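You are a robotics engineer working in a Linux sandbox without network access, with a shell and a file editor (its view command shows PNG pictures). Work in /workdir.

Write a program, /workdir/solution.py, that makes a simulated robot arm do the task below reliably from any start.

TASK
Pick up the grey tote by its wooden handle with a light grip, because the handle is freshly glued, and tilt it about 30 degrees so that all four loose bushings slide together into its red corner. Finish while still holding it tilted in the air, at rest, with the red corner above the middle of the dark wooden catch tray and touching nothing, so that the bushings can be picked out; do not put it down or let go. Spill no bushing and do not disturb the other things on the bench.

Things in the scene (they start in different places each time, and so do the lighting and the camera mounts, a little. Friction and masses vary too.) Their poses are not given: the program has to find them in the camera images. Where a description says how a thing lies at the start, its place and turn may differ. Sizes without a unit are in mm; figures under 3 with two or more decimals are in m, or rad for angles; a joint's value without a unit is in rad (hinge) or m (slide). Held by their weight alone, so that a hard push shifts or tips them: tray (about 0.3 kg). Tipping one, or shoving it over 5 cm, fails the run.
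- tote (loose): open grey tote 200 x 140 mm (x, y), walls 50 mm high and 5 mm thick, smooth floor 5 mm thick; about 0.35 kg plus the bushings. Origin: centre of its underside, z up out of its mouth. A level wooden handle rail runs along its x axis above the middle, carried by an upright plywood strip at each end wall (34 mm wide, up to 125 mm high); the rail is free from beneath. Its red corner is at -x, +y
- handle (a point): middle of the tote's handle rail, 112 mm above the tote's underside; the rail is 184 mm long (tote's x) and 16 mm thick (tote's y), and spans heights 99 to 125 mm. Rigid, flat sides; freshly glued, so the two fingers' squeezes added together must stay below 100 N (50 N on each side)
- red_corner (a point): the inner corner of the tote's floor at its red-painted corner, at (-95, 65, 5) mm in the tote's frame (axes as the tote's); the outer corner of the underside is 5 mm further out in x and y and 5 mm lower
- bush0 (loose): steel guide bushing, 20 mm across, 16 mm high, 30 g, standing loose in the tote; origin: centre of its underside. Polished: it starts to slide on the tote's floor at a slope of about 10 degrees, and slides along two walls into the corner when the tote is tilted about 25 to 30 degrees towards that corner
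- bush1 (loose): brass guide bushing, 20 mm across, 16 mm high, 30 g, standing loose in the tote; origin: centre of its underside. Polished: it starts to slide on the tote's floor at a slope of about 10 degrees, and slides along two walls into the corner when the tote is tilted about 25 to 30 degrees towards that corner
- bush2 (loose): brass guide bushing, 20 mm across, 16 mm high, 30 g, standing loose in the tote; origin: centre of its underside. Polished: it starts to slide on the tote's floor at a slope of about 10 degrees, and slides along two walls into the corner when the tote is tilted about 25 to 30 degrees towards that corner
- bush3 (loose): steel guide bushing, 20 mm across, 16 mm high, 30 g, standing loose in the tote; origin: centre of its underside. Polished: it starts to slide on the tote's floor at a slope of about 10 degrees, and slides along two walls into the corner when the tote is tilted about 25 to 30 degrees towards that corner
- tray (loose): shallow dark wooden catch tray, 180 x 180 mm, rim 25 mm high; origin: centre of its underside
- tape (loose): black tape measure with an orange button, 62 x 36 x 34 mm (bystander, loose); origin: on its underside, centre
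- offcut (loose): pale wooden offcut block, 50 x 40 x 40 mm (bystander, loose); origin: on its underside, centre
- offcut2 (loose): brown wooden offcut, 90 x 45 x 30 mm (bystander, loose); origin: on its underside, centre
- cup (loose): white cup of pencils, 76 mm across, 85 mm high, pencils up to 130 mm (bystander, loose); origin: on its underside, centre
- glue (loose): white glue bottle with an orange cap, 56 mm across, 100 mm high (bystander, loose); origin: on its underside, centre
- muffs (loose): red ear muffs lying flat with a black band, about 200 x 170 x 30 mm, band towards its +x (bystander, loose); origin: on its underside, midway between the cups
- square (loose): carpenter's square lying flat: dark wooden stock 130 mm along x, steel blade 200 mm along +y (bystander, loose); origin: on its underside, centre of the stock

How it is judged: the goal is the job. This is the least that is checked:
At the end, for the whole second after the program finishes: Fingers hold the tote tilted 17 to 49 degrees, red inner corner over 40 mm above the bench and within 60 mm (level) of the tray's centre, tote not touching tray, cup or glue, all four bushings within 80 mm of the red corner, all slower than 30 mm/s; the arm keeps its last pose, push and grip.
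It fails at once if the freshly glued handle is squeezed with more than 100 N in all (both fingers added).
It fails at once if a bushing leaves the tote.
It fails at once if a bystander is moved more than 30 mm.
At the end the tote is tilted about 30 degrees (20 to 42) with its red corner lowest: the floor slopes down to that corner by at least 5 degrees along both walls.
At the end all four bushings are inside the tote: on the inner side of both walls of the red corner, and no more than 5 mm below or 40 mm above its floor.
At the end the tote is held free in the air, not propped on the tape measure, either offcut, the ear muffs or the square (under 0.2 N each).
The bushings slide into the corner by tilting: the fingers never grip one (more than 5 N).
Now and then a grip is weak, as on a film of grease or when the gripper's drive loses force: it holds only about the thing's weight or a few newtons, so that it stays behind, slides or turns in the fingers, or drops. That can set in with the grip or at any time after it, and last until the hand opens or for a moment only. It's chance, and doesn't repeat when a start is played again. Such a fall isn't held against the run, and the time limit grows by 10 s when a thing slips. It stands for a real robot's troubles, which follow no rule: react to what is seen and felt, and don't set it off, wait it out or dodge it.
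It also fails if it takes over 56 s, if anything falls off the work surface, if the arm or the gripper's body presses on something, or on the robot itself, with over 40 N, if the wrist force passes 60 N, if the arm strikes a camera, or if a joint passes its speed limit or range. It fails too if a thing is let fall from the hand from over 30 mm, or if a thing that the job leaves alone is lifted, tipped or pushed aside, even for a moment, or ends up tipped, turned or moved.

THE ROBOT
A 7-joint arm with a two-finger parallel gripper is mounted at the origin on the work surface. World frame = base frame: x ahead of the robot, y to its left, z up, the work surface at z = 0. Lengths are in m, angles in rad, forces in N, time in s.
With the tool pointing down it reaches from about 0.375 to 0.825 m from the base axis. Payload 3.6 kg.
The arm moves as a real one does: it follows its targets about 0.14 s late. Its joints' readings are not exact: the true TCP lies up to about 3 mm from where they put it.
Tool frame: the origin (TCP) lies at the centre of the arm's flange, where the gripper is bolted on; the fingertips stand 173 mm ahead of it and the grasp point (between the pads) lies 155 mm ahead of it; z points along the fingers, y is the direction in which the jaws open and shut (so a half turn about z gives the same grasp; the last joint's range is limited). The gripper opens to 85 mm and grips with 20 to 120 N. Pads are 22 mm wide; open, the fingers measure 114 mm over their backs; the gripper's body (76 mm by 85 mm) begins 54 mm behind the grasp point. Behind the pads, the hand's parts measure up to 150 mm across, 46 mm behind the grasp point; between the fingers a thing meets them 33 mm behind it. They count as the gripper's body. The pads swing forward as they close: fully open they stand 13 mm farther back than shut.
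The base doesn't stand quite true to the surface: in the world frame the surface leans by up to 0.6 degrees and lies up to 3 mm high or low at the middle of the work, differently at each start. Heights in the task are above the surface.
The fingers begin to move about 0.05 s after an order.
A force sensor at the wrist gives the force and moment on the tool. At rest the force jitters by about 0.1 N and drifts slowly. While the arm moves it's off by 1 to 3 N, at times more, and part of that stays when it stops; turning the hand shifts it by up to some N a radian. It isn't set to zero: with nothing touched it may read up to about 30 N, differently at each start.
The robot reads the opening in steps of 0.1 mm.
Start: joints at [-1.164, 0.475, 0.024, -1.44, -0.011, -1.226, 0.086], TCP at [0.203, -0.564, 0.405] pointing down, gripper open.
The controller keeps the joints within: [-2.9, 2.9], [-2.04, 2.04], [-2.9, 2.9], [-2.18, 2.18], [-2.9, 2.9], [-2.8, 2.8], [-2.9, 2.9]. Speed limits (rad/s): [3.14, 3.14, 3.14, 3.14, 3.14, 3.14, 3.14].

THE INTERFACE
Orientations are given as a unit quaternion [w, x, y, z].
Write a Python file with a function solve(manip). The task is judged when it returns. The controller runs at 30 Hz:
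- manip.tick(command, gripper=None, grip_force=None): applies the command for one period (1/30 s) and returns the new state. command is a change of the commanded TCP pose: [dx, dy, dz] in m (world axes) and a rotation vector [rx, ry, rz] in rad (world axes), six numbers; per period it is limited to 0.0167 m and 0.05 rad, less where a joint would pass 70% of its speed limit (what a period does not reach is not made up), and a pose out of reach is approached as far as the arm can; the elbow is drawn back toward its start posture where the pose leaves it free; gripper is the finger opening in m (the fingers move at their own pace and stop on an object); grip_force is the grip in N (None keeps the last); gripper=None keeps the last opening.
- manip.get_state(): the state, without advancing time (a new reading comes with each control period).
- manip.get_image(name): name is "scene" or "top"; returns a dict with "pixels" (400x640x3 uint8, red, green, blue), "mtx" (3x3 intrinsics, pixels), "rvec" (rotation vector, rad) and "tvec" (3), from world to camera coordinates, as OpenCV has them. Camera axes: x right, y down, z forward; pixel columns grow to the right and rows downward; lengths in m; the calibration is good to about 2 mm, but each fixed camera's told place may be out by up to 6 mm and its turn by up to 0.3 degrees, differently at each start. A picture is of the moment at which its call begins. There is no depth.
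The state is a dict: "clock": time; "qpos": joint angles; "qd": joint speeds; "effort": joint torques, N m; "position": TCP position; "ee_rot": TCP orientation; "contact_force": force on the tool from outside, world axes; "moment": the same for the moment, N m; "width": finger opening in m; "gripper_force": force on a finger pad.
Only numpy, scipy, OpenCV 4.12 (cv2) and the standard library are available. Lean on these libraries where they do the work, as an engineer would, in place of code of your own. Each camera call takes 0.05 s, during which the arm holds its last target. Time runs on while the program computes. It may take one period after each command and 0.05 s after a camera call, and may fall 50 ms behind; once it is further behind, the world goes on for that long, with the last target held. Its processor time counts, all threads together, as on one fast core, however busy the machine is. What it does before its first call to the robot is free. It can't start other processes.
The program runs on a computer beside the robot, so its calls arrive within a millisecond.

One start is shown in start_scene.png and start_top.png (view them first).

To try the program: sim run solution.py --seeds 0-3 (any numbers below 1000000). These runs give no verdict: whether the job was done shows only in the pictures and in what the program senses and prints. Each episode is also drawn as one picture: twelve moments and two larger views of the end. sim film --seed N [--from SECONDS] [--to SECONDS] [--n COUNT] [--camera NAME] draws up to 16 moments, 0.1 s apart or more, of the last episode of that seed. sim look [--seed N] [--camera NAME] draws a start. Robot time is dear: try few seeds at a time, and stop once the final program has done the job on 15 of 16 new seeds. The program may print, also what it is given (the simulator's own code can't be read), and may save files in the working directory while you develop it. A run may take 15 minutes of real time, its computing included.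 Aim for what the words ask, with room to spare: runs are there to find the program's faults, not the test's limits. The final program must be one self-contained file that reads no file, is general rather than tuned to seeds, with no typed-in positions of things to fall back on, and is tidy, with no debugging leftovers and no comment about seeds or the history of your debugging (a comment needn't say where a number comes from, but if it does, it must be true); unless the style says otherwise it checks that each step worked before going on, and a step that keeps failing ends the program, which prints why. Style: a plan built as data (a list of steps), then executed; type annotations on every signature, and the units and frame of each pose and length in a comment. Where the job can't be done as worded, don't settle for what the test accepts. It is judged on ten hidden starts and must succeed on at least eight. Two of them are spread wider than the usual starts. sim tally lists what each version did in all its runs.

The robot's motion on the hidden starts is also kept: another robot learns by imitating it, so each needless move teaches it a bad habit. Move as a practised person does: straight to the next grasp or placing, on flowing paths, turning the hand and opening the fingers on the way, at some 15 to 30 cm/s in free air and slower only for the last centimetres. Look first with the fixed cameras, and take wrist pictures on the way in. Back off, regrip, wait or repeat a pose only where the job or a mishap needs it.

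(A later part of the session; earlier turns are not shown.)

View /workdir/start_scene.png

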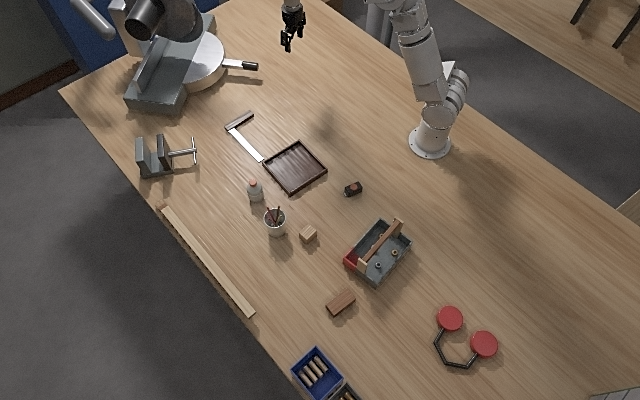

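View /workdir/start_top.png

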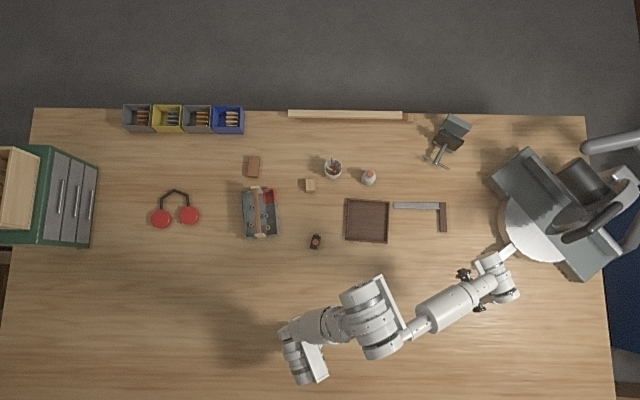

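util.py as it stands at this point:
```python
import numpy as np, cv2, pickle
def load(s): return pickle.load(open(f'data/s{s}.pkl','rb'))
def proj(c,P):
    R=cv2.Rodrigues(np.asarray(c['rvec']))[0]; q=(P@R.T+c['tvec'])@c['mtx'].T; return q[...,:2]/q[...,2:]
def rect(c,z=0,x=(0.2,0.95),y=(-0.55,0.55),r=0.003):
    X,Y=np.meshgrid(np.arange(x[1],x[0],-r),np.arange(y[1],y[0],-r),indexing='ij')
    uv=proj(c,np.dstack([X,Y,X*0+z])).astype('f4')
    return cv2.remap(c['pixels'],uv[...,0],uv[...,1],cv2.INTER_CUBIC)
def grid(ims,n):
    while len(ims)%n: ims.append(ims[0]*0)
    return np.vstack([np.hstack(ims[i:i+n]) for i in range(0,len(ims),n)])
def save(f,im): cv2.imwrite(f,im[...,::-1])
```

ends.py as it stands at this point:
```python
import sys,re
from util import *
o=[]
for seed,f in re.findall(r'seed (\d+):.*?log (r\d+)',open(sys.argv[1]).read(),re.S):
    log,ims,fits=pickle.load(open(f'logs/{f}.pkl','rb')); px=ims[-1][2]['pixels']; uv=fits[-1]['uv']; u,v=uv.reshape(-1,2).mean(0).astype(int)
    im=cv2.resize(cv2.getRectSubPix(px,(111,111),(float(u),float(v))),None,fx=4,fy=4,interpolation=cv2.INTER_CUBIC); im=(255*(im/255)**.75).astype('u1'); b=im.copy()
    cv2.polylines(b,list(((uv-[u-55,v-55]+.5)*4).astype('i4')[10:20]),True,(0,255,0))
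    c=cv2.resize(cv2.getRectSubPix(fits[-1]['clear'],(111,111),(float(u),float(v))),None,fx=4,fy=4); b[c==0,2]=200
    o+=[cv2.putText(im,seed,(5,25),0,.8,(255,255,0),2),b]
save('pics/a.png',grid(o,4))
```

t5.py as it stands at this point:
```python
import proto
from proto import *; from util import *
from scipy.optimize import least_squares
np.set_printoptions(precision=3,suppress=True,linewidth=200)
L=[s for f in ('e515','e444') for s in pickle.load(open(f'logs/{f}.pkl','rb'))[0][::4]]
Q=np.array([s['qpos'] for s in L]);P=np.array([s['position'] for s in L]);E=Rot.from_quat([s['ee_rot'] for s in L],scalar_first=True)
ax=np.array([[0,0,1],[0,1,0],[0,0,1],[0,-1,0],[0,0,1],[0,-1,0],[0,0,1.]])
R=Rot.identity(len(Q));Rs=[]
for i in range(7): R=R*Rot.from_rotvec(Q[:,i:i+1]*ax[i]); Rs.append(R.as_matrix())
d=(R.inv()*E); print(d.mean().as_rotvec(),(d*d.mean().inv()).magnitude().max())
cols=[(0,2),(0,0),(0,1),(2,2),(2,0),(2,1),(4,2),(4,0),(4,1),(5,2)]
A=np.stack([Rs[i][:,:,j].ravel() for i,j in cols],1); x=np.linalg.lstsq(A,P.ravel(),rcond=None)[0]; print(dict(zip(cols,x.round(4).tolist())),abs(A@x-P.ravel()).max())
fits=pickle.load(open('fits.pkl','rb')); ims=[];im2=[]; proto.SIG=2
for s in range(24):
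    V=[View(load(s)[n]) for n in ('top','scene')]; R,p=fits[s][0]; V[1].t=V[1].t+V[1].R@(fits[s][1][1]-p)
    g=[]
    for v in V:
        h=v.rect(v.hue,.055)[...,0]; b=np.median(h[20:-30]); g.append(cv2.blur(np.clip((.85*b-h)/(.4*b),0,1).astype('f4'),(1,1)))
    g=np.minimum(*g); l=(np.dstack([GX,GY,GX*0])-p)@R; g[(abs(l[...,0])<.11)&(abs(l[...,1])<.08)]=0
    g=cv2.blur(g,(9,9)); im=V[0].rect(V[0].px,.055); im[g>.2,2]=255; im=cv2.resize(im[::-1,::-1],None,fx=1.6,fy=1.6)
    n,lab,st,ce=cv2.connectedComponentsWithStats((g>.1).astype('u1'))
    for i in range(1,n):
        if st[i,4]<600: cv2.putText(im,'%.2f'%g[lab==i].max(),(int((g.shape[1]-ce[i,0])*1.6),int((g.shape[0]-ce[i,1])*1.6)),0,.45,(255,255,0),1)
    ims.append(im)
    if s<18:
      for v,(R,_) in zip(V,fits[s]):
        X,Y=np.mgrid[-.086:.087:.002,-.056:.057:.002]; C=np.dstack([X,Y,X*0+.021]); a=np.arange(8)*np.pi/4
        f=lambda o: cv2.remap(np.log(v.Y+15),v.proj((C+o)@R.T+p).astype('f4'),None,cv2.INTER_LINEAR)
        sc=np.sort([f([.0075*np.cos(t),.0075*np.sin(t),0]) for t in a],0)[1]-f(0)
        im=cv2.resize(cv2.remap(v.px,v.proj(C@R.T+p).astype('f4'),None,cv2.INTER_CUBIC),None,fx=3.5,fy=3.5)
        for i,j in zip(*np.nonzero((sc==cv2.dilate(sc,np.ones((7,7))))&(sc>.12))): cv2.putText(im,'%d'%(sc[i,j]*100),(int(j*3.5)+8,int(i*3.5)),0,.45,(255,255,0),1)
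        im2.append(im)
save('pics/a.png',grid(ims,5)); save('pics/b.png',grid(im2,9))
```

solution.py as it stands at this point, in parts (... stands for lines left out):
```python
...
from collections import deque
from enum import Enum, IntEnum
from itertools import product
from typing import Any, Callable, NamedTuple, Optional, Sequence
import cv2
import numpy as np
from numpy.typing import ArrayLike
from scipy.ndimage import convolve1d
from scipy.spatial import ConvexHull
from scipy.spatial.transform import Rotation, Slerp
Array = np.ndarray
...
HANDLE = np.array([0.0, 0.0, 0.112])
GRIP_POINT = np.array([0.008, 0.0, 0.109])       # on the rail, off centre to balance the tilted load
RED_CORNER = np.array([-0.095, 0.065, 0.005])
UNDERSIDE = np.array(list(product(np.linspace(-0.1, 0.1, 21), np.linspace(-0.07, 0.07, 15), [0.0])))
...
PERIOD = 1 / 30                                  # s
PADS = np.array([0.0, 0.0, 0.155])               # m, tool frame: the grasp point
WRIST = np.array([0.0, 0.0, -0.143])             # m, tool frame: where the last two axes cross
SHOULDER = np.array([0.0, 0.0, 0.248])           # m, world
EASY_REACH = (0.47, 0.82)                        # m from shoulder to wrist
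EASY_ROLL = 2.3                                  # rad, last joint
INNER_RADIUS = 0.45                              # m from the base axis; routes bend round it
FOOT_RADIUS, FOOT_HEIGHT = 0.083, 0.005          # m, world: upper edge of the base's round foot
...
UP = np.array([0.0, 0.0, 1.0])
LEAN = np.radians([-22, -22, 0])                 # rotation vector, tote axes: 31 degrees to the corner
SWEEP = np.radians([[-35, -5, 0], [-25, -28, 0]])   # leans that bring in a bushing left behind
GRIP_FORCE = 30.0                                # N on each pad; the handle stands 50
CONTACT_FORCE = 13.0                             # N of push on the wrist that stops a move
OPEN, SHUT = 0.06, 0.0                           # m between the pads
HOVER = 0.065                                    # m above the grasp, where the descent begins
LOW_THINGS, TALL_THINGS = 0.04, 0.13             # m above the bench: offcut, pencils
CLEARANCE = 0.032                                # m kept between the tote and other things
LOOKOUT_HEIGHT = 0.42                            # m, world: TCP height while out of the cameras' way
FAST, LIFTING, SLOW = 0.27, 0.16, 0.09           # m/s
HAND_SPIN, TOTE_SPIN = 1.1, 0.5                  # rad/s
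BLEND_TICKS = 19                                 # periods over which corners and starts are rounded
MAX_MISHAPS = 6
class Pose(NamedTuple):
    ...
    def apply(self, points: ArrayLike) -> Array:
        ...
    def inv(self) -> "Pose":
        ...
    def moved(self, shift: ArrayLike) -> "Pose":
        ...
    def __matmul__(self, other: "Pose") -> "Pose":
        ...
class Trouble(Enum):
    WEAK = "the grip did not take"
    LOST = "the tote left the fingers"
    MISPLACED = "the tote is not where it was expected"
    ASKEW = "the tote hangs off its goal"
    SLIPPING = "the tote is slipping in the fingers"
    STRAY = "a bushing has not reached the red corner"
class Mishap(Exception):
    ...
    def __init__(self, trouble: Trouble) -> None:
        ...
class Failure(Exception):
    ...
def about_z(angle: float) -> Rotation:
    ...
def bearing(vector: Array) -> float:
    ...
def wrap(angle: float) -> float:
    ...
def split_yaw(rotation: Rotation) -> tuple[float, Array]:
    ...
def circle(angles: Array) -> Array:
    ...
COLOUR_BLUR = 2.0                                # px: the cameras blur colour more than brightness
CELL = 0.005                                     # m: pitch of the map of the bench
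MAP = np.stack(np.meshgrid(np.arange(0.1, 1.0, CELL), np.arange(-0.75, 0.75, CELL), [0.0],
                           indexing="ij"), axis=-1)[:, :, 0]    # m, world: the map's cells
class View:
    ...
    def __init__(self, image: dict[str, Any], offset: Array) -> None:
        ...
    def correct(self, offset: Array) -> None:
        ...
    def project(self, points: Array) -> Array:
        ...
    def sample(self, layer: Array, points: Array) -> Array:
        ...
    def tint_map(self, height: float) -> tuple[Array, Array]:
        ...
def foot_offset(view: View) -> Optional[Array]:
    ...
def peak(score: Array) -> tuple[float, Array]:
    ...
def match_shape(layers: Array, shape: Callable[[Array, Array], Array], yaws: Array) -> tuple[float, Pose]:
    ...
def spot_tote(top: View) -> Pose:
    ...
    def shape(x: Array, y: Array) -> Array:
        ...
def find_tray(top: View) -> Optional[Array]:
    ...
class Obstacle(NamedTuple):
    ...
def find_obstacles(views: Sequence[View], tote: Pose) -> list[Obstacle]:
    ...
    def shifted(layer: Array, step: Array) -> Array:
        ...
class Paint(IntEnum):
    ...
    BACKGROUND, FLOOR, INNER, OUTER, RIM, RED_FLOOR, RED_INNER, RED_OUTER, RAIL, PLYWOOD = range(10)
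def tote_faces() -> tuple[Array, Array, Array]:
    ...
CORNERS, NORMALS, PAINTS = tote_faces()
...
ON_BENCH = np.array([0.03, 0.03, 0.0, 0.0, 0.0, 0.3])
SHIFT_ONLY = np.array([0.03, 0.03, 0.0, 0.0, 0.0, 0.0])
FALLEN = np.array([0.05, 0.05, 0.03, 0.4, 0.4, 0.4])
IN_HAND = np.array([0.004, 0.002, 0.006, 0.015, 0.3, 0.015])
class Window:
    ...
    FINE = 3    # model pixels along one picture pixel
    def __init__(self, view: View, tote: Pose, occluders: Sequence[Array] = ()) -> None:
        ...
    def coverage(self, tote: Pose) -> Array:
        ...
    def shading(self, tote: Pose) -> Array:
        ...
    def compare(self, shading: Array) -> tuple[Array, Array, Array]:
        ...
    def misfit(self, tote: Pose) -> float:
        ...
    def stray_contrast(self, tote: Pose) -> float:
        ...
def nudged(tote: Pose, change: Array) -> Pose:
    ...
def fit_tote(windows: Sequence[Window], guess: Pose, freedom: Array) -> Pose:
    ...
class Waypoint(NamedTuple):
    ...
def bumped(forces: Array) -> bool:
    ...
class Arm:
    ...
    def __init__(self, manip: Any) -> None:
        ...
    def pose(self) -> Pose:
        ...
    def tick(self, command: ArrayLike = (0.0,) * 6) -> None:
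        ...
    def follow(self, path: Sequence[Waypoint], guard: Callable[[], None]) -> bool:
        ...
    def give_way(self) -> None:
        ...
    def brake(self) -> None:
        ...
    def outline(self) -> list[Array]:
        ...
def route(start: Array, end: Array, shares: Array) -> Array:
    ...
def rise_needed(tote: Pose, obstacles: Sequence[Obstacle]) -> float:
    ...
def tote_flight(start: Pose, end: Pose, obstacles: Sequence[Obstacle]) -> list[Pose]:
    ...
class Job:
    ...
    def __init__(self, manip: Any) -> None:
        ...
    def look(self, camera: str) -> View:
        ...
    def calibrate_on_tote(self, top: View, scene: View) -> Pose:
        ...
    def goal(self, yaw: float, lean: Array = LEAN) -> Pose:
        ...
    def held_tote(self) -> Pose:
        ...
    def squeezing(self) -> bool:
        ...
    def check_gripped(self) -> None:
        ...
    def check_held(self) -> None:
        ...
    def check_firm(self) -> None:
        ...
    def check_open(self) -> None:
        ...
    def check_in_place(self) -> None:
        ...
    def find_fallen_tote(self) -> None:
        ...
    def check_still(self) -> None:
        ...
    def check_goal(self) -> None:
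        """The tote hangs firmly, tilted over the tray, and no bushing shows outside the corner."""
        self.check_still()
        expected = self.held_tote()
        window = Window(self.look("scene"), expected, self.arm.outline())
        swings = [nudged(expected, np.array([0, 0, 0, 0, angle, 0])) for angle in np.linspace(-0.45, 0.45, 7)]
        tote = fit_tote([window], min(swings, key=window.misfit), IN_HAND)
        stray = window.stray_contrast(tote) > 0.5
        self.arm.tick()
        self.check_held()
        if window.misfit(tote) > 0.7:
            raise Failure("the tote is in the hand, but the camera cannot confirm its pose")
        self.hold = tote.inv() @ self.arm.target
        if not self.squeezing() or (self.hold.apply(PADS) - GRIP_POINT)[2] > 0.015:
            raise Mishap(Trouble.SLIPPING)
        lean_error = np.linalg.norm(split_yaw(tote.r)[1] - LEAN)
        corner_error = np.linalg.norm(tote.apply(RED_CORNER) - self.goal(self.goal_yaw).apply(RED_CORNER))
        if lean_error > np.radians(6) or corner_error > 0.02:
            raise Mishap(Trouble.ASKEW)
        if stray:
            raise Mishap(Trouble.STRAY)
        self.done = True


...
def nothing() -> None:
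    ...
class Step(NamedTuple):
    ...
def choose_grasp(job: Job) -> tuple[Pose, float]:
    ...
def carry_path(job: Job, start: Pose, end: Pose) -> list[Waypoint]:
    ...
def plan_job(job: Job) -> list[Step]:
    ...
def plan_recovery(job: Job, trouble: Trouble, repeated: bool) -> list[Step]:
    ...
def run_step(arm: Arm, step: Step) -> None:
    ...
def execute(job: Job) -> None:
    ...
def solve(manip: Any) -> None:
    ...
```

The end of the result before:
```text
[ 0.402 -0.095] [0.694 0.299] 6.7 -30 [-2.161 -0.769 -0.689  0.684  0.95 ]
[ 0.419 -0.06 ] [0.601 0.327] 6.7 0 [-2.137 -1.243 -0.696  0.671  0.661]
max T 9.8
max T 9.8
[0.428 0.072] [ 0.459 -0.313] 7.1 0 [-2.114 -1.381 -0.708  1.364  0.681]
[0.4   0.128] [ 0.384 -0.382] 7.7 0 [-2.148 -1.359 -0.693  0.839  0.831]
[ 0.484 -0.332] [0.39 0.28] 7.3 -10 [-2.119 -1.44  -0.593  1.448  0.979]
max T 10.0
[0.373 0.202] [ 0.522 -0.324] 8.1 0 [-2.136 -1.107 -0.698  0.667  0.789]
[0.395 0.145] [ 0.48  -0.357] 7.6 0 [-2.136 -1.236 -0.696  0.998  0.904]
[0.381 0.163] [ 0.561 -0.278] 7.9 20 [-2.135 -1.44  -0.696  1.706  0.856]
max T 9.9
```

```bash
cd /workdir; cat > crop.py <<'E'
import sys,re
from util import *
o=[]
for s,f in re.findall(r'seed (\d+) drawn, picture: (\S+)',open(sys.argv[1]).read()):
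    im=cv2.imread(f)[...,::-1]; e=cv2.resize(im[675:,600:][90:350,200:460],(600,600),interpolation=cv2.INTER_CUBIC); e=(255*(e/255)**.75).astype('u1')
    b=cv2.resize(im[:225,:300][45:175,100:230],(300,300),interpolation=cv2.INTER_CUBIC); t=cv2.resize(im[675:,:600][110:350,170:410],(300,300))
    o.append(cv2.putText(np.hstack([np.vstack([b,t]),e]),s,(5,25),0,.8,(255,255,0),2))
save('pics/a.png',grid(o[:4],2)); save('pics/b.png',grid(o[4:8],2))
E
sim run solution.py --seeds 100-107 | tee out.txt | grep -v drawn; python3 crop.py out.txt
```

View /workdir/pics/a.png

View /workdir/pics/b.png

```text
seed 100: ran (10.93 s, 0.28 s of it while the program computed)
  peaks (forces smoothed over 0.04 s; joint_speed as a share of its limit): {'wrist_N': 5.71, 'joint_speed': 0.22}
  printed:
    Done: tilted 32 degrees, red corner 86 mm above the bench and 2 mm from the tray's middle
seed 101: ran (10.02 s, 0.3 s of it while the program computed)
  peaks (forces smoothed over 0.04 s; joint_speed as a share of its limit): {'wrist_N': 6.25, 'joint_speed': 0.24}
  printed:
    Done: tilted 31 degrees, red corner 82 mm above the bench and 2 mm from the tray's middle
seed 102: ran (10.28 s, 0.23 s of it while the program computed)
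  peaks (forces smoothed over 0.04 s; joint_speed as a share of its limit): {'wrist_N': 6.6, 'joint_speed': 0.28}
  printed:
    Done: tilted 30 degrees, red corner 84 mm above the bench and 2 mm from the tray's middle
seed 103: ran (9.67 s, 0.23 s of it while the program computed)
  peaks (forces smoothed over 0.04 s; joint_speed as a share of its limit): {'wrist_N': 6.44, 'joint_speed': 0.26}
  printed:
    Done: tilted 31 degrees, red corner 77 mm above the bench and 2 mm from the tray's middle
seed 104: ran (11.08 s, 0.23 s of it while the program computed)
  peaks (forces smoothed over 0.04 s; joint_speed as a share of its limit): {'wrist_N': 6.42, 'joint_speed': 0.31}
  printed:
    Done: tilted 30 degrees, red corner 78 mm above the bench and 1 mm from the tray's middle
seed 105: ran (13.87 s, 0.2 s of it while the program computed)
  peaks (forces smoothed over 0.04 s; joint_speed as a share of its limit): {'wrist_N': 6.53, 'joint_speed': 0.35}
  printed:
    6.1 s, lift, carry and tilt: the tote left the fingers
    Done: tilted 31 degrees, red corner 70 mm above the bench and 6 mm from the tray's middle
seed 106: ran (9.6 s, 0.28 s of it while the program computed)
  peaks (forces smoothed over 0.04 s; joint_speed as a share of its limit): {'wrist_N': 6.42, 'joint_speed': 0.25}
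  printed:
    Done: tilted 31 degrees, red corner 81 mm above the bench and 2 mm from the tray's middle
seed 107: ran (10.17 s, 0.23 s of it while the program computed)
  peaks (forces smoothed over 0.04 s; joint_speed as a share of its limit): {'wrist_N': 6.36, 'joint_speed': 0.22}
  printed:
    Done: tilted 32 degrees, red corner 79 mm above the bench and 5 mm from the tray's middle
8 run
```

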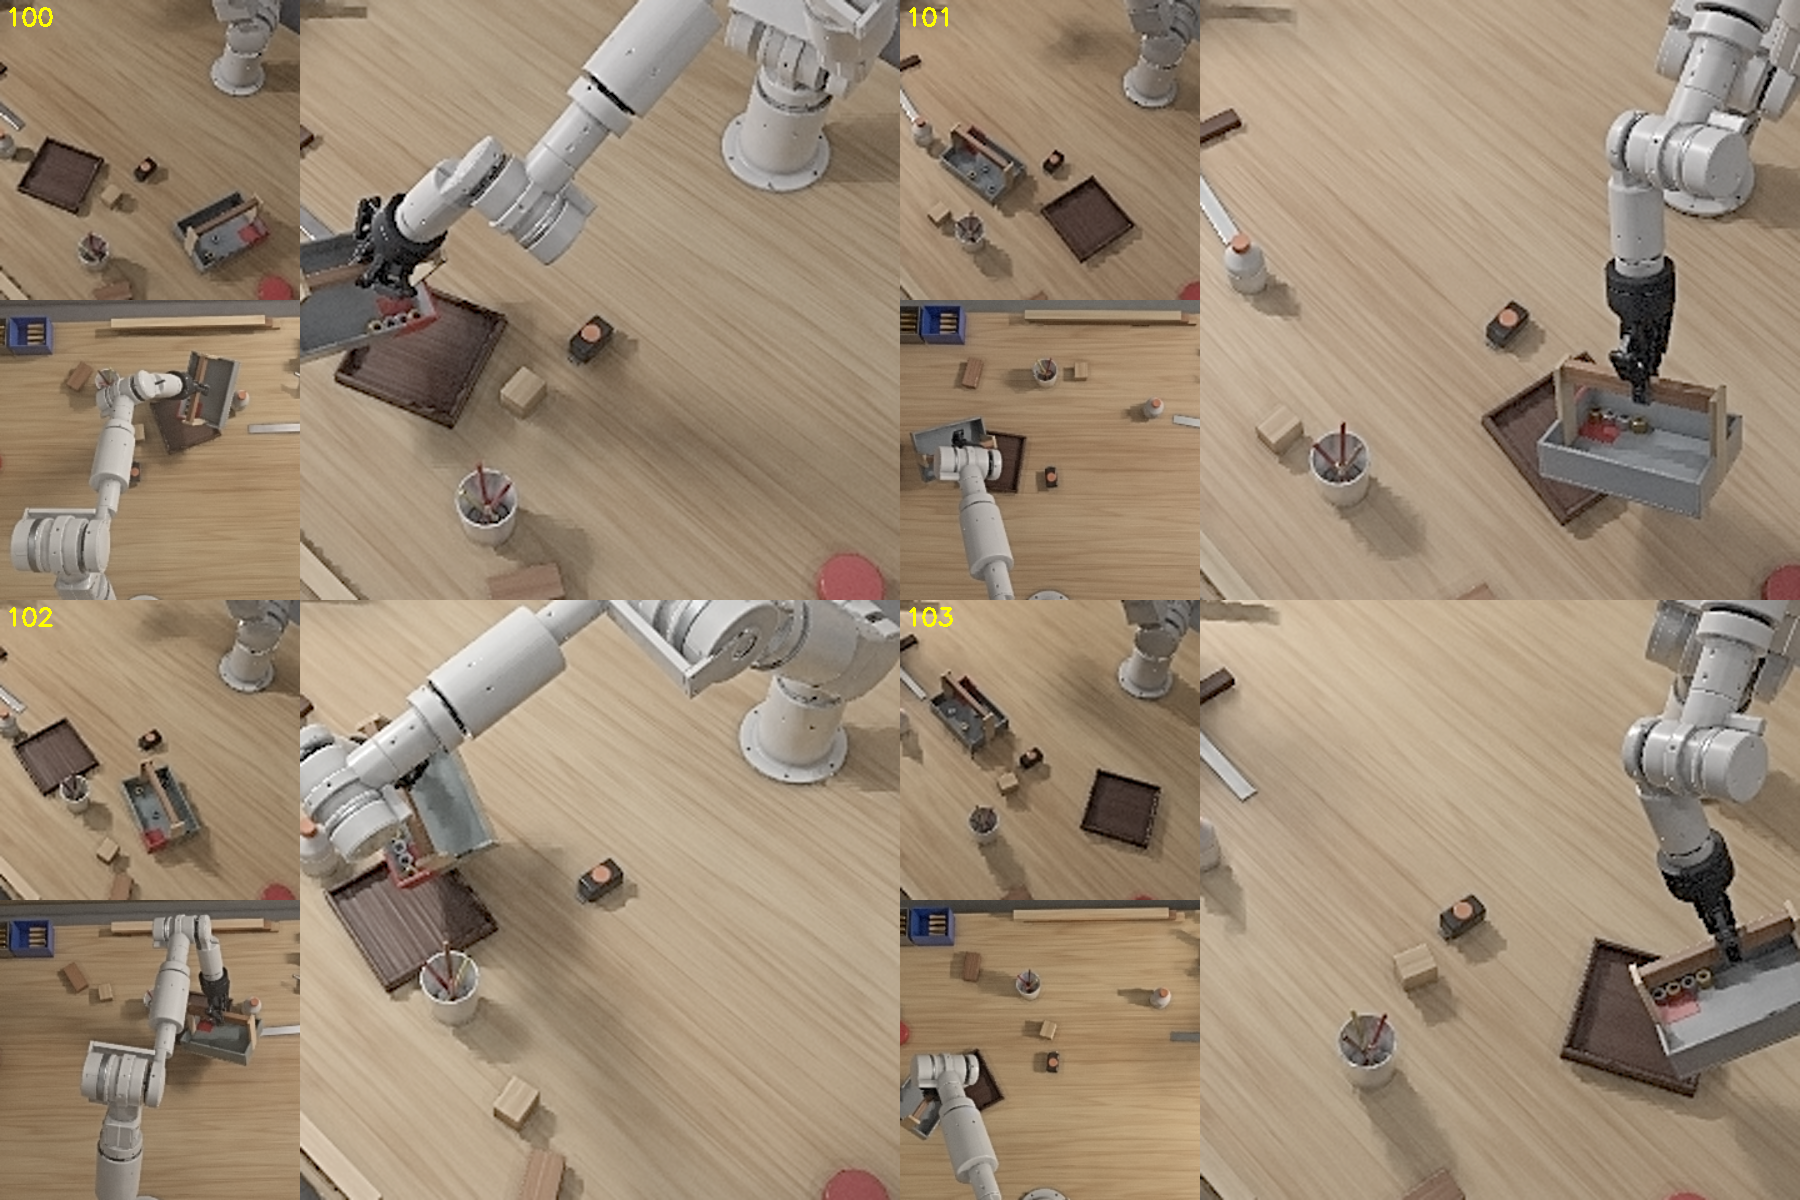

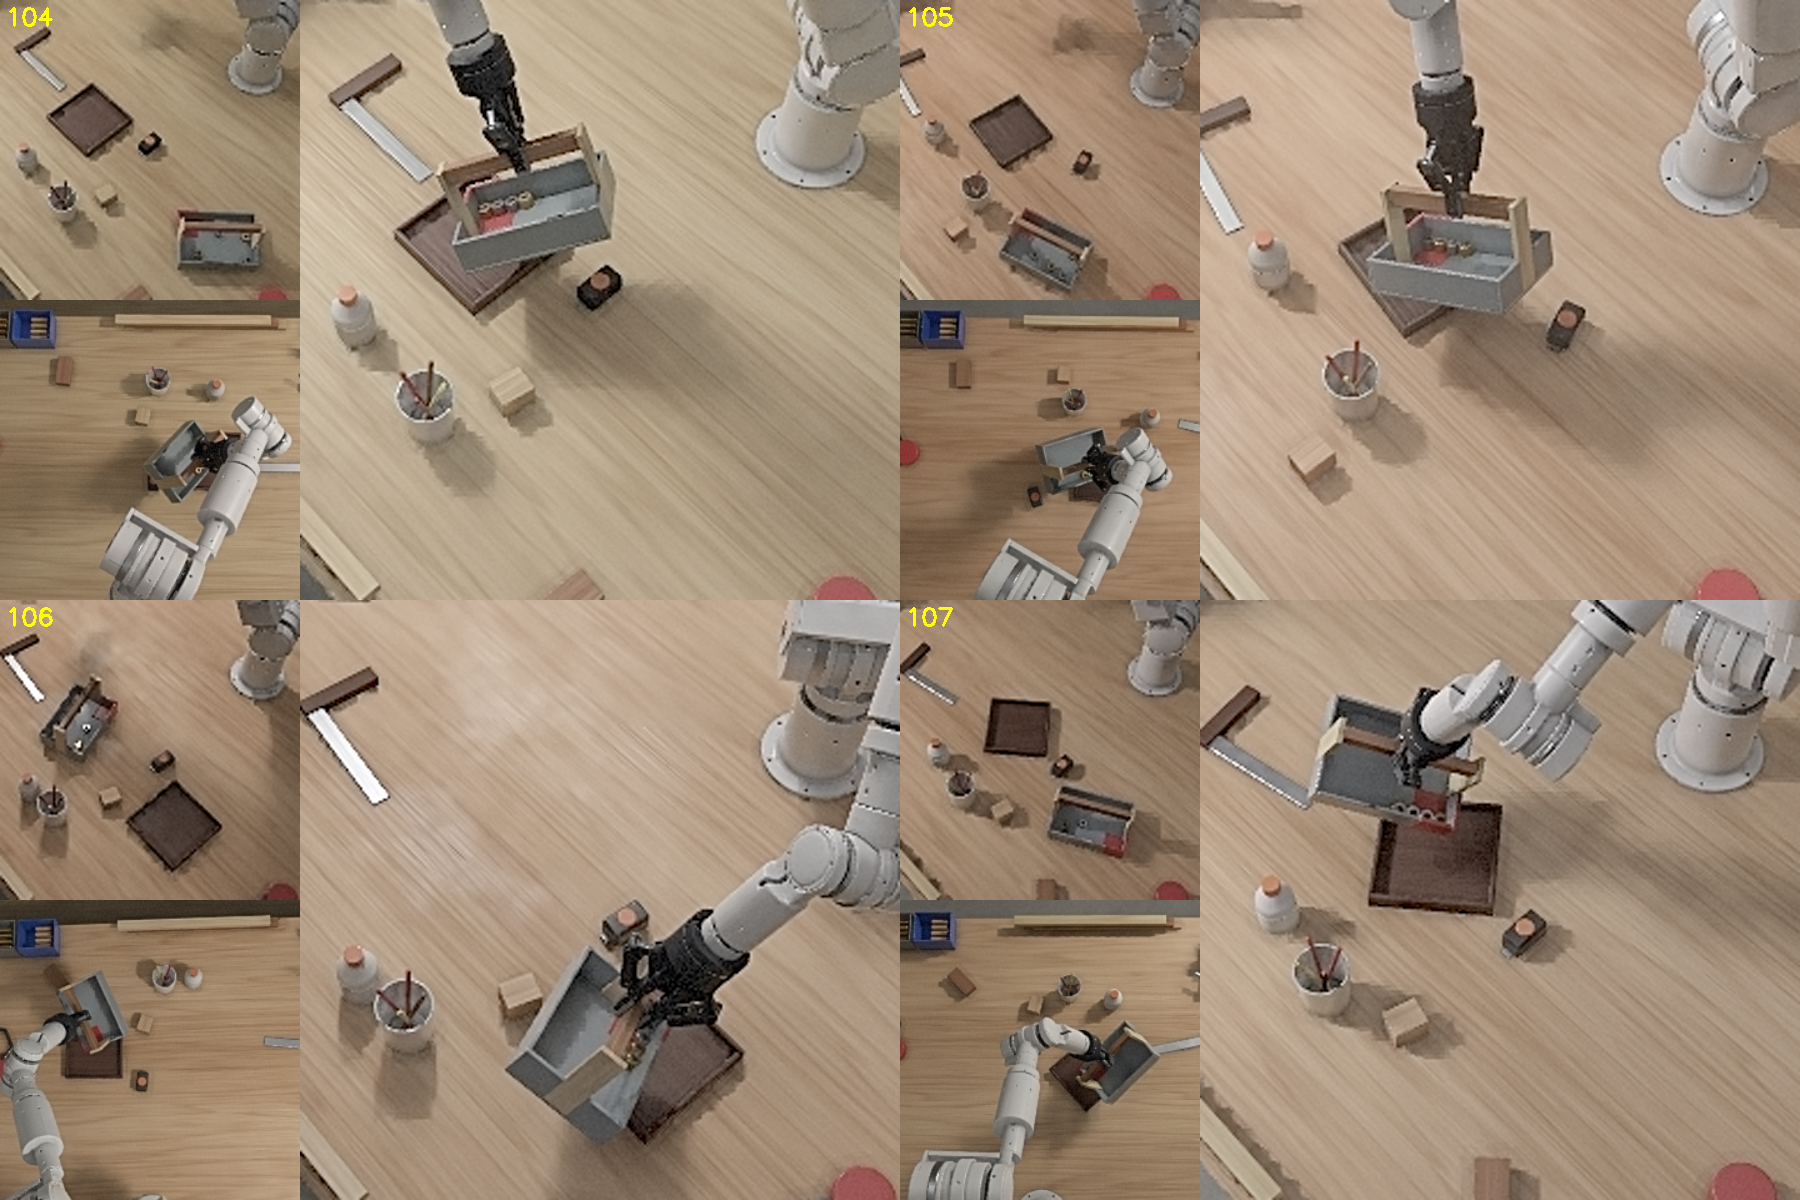

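```bash
cd /workdir; f=$(sim film --seed 105 --from 5.2 --to 9.6 --n 12 | grep -o '/workdir/\S*png'); cp $f pics/c.png; sed -i 's/\[90:350,200:460\]/[70:370,160:460]/' crop.py; sim run solution.py --seeds 108-115 | tee out.txt | grep -v drawn; python3 crop.py out.txt
```

View /workdir/pics/c.png

View /workdir/pics/a.png

View /workdir/pics/b.png

```text
seed 108: ran (13.87 s, 0.24 s of it while the program computed)
  peaks (forces smoothed over 0.04 s; joint_speed as a share of its limit): {'wrist_N': 6.09, 'joint_speed': 0.24}
  printed:
    5.8 s, lift, carry and tilt: the tote is slipping in the fingers
    5.9 s, set the tote down for a fresh grip: the tote left the fingers
    Done: tilted 30 degrees, red corner 81 mm above the bench and 2 mm from the tray's middle
seed 109: ran (10.19 s, 0.34 s of it while the program computed)
  peaks (forces smoothed over 0.04 s; joint_speed as a share of its limit): {'wrist_N': 6.17, 'joint_speed': 0.22}
  printed:
    Done: tilted 29 degrees, red corner 82 mm above the bench and 8 mm from the tray's middle
seed 110: ran (8.97 s, 0.25 s of it while the program computed)
  peaks (forces smoothed over 0.04 s; joint_speed as a share of its limit): {'wrist_N': 6.07, 'joint_speed': 0.22}
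  printed:
    Done: tilted 31 degrees, red corner 85 mm above the bench and 4 mm from the tray's middle
seed 111: ran (9.43 s, 0.22 s of it while the program computed)
  peaks (forces smoothed over 0.04 s; joint_speed as a share of its limit): {'wrist_N': 5.47, 'joint_speed': 0.31}
  printed:
    Done: tilted 30 degrees, red corner 79 mm above the bench and 3 mm from the tray's middle
seed 112: ran (15.79 s, 0.23 s of it while the program computed)
  peaks (forces smoothed over 0.04 s; joint_speed as a share of its limit): {'wrist_N': 5.6, 'joint_speed': 0.35}
  printed:
    10.2 s, lift, carry and tilt: a bushing has not reached the red corner
    14.5 s, tilt further and back: a bushing has not reached the red corner
    Stopped: a bushing has not reached the red corner, even after a steeper tilt
seed 113: ran (15.8 s, 0.27 s of it while the program computed)
  peaks (forces smoothed over 0.04 s; joint_speed as a share of its limit): {'wrist_N': 5.86, 'joint_speed': 0.28}
  printed:
    9.1 s, lift, carry and tilt: a bushing has not reached the red corner
    Done: tilted 31 degrees, red corner 79 mm above the bench and 2 mm from the tray's middle
seed 114: ran (9.87 s, 0.28 s of it while the program computed)
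  peaks (forces smoothed over 0.04 s; joint_speed as a share of its limit): {'wrist_N': 5.21, 'joint_speed': 0.3}
  printed:
    Done: tilted 30 degrees, red corner 81 mm above the bench and 1 mm from the tray's middle
seed 115: ran (9.16 s, 0.28 s of it while the program computed)
  peaks (forces smoothed over 0.04 s; joint_speed as a share of its limit): {'wrist_N': 6.39, 'joint_speed': 0.35}
  printed:
    Done: tilted 31 degrees, red corner 81 mm above the bench and 3 mm from the tray's middle
8 run
```

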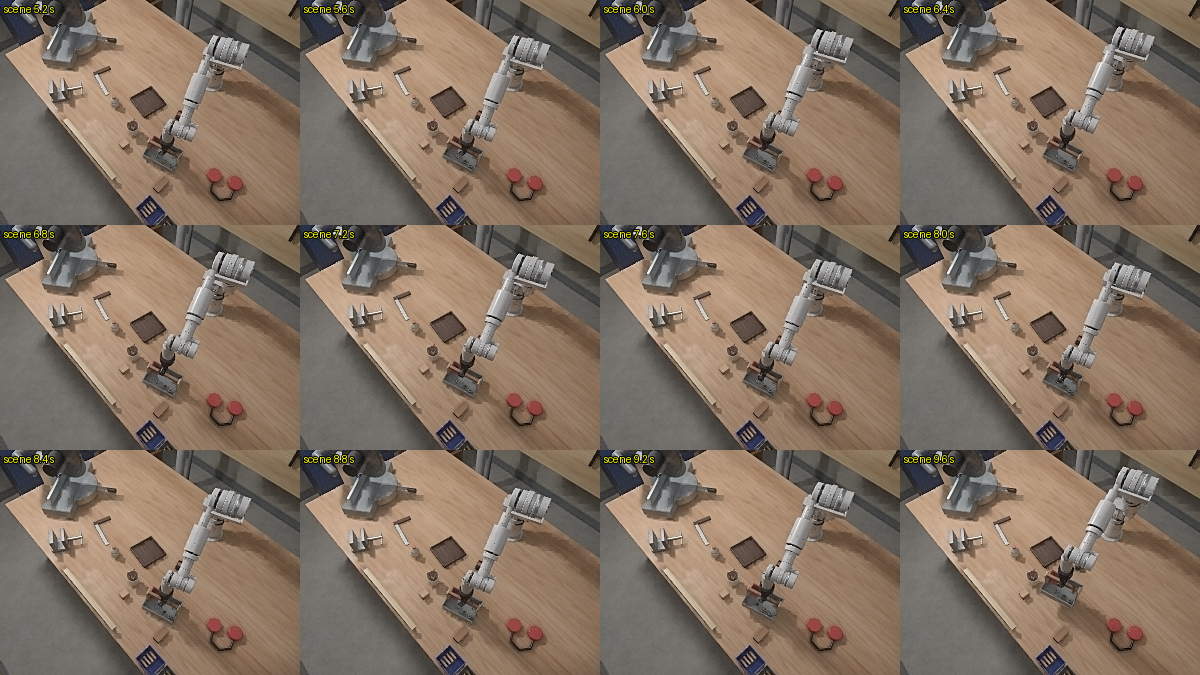

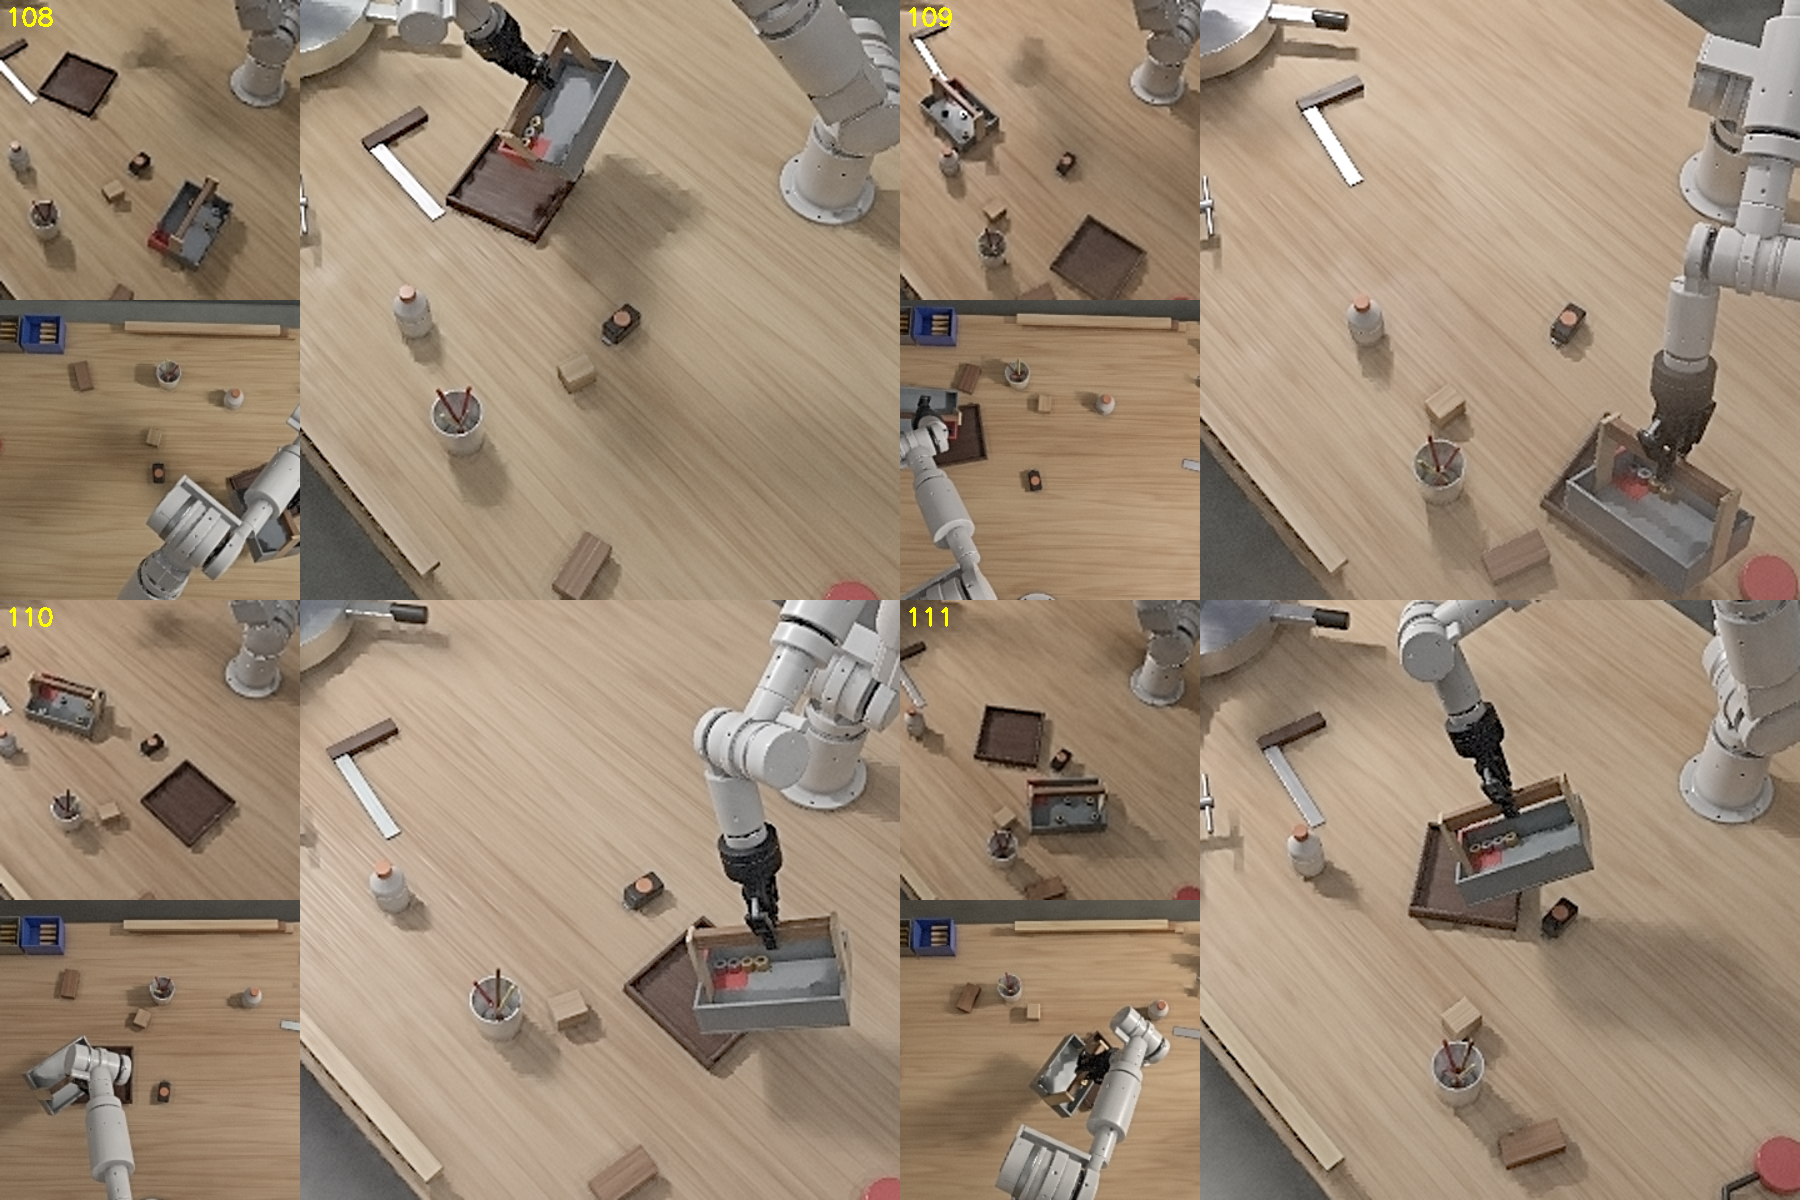

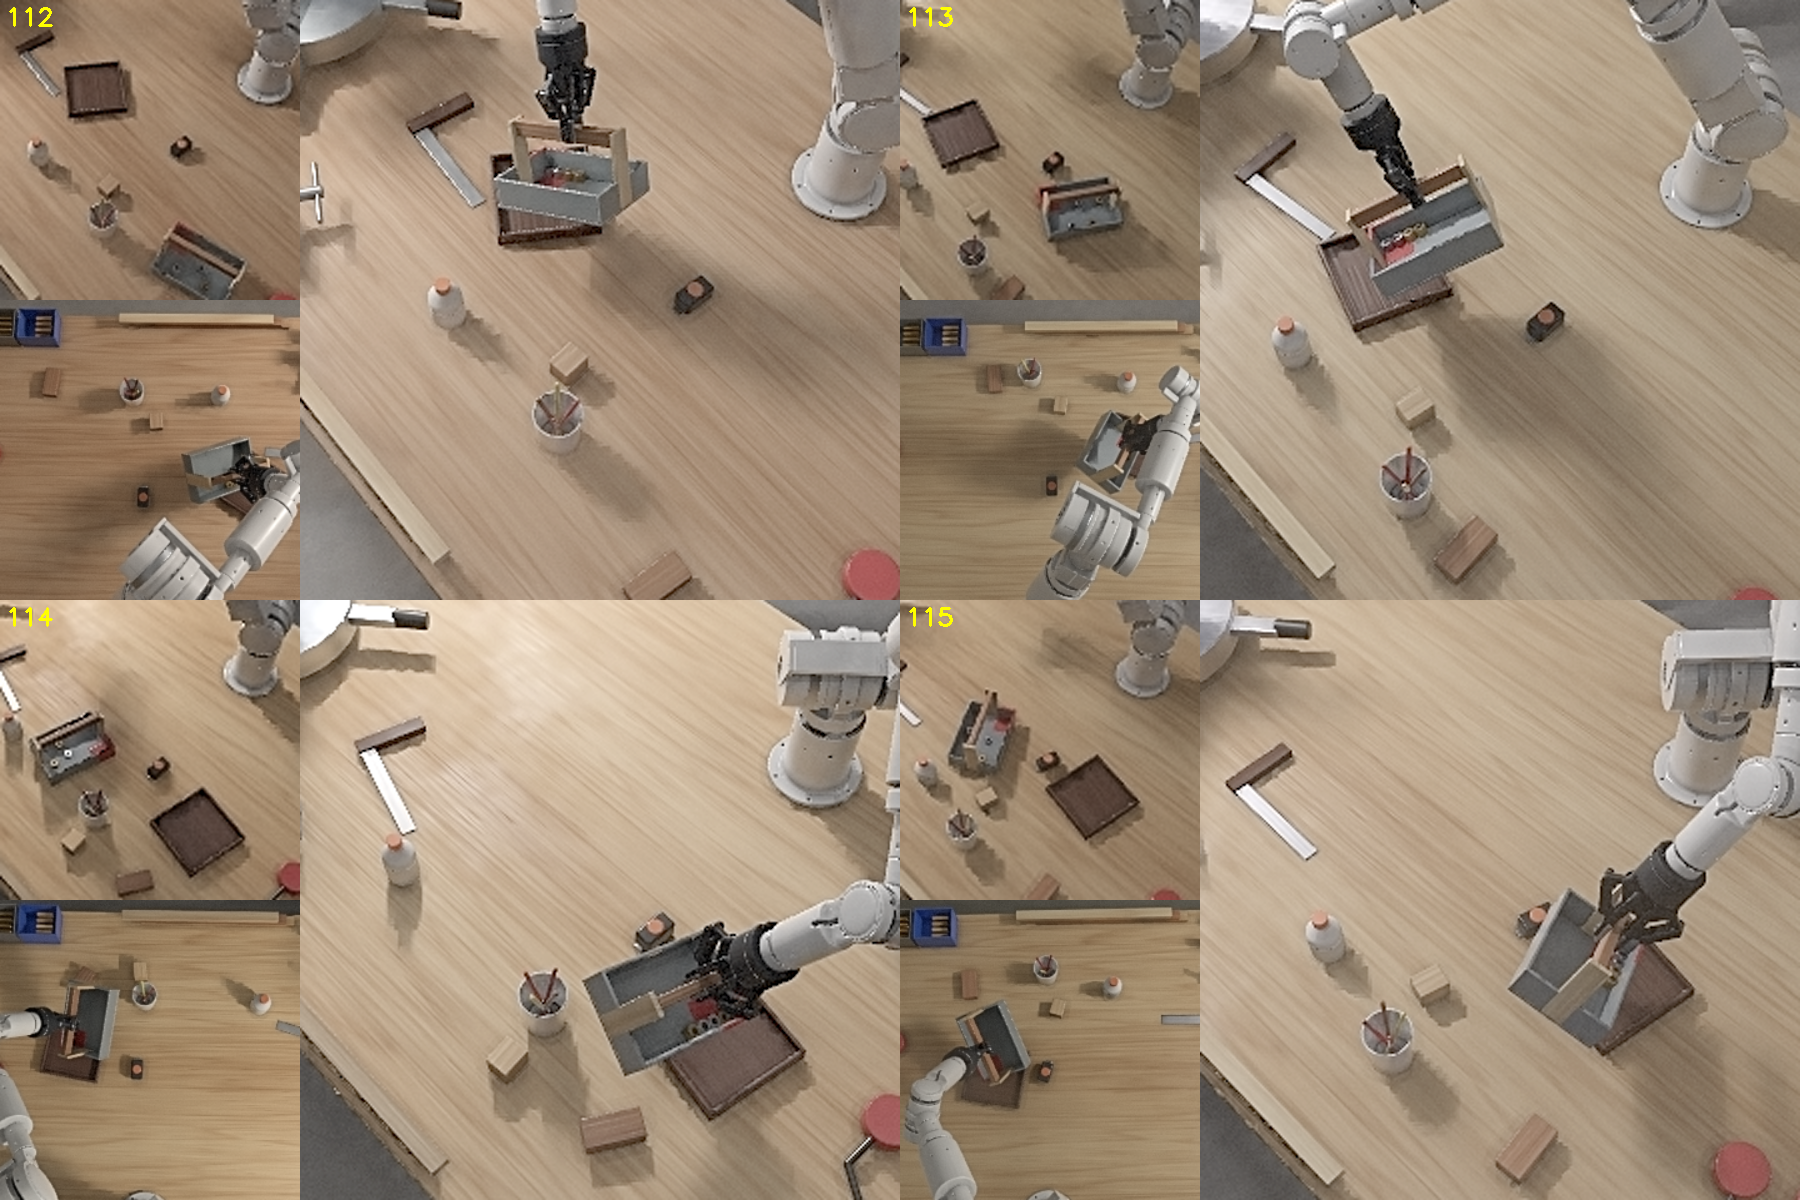

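```bash
cd /workdir; cat >> wrap.py <<'E'
_sc=Window.stray_contrast
def _sc2(s,t):
    _fits[-1].update(p=t.p,q=t.r.as_quat(),cam=s.view.camera.p); return _sc(s,t)
Window.stray_contrast=_sc2
E
(cat solution.py wrap.py; echo "MAX_MISHAPS=6") | sed 's/stray_contrast(tote) > 0.5/stray_contrast(tote) > 9/' > dev.py; sim run dev.py --seeds 112-113 | tee out.txt | grep -v drawn
cat > st.py <<'E'
import re,sys,inspect,textwrap
import solution as S
from solution import *; from util import *
src=textwrap.dedent(inspect.getsource(Window.stray_contrast)); src=re.sub(r'return float\(contrast\[(.*)\]\.max.*',r'return contrast*(\1),tops',src); exec(src)
o=[]
for f in re.findall(r'log (r\d+)',open('out.txt').read()):
    log,ims,fits=pickle.load(open(f'logs/{f}.pkl','rb')); F=fits[-1]; v=View(dict(ims[-1][2],tvec=F['cam']),np.zeros(3)); t=Pose(F['p'],Rotation.from_quat(F['q'])); w=Window(v,t); w.clear=F['clear']
    c,tops=stray_contrast(w,t); i=np.unravel_index(c.argmax(),c.shape); print(c.max(),tops[i])
    u=v.project(t.p).astype(int)-[45,55]; im=cv2.resize(ims[-1][2]['pixels'][u[1]:u[1]+90,u[0]:u[0]+90],None,fx=9,fy=9,interpolation=cv2.INTER_CUBIC)
    P=lambda x: tuple(((v.project(t.apply(x))-u+.5)*9).astype(int).tolist())
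    cv2.circle(im,P(tops[i]),12,(0,255,0))
    for k in range(4): cv2.circle(im,P([-.085+.02*k,.055,.021]),2,(255,255,0),-1)
    o.append(im)
save('pics/a.png',grid(o,2))
E
python3 st.py
```

View /workdir/pics/a.png

```text
seed 112: ran (11.82 s, 0.34 s of it while the program computed)
  peaks (forces smoothed over 0.04 s; joint_speed as a share of its limit): {'wrist_N': 5.61, 'joint_speed': 0.35}
  printed:
    fit misfit [0.19] stray 0.84 [-0.6  0.3 -1.1] [-0.2 -0.4 -0.2]
    Done: tilted 32 degrees, red corner 78 mm above the bench and 1 mm from the tray's middle
    log r546605
seed 113: ran (10.48 s, 0.37 s of it while the program computed)
  peaks (forces smoothed over 0.04 s; joint_speed as a share of its limit): {'wrist_N': 5.86, 'joint_speed': 0.28}
  printed:
    fit misfit [0.21] stray 0.27 [-2.2  0.5 -2.3] [ 0.5  0.7 -0.2]
    Done: tilted 30 degrees, red corner 78 mm above the bench and 3 mm from the tray's middle
    log r284866
2 run
0.8440292 [0.01  0.03  0.021]
0.27200413 [0.014 0.028 0.021]
```

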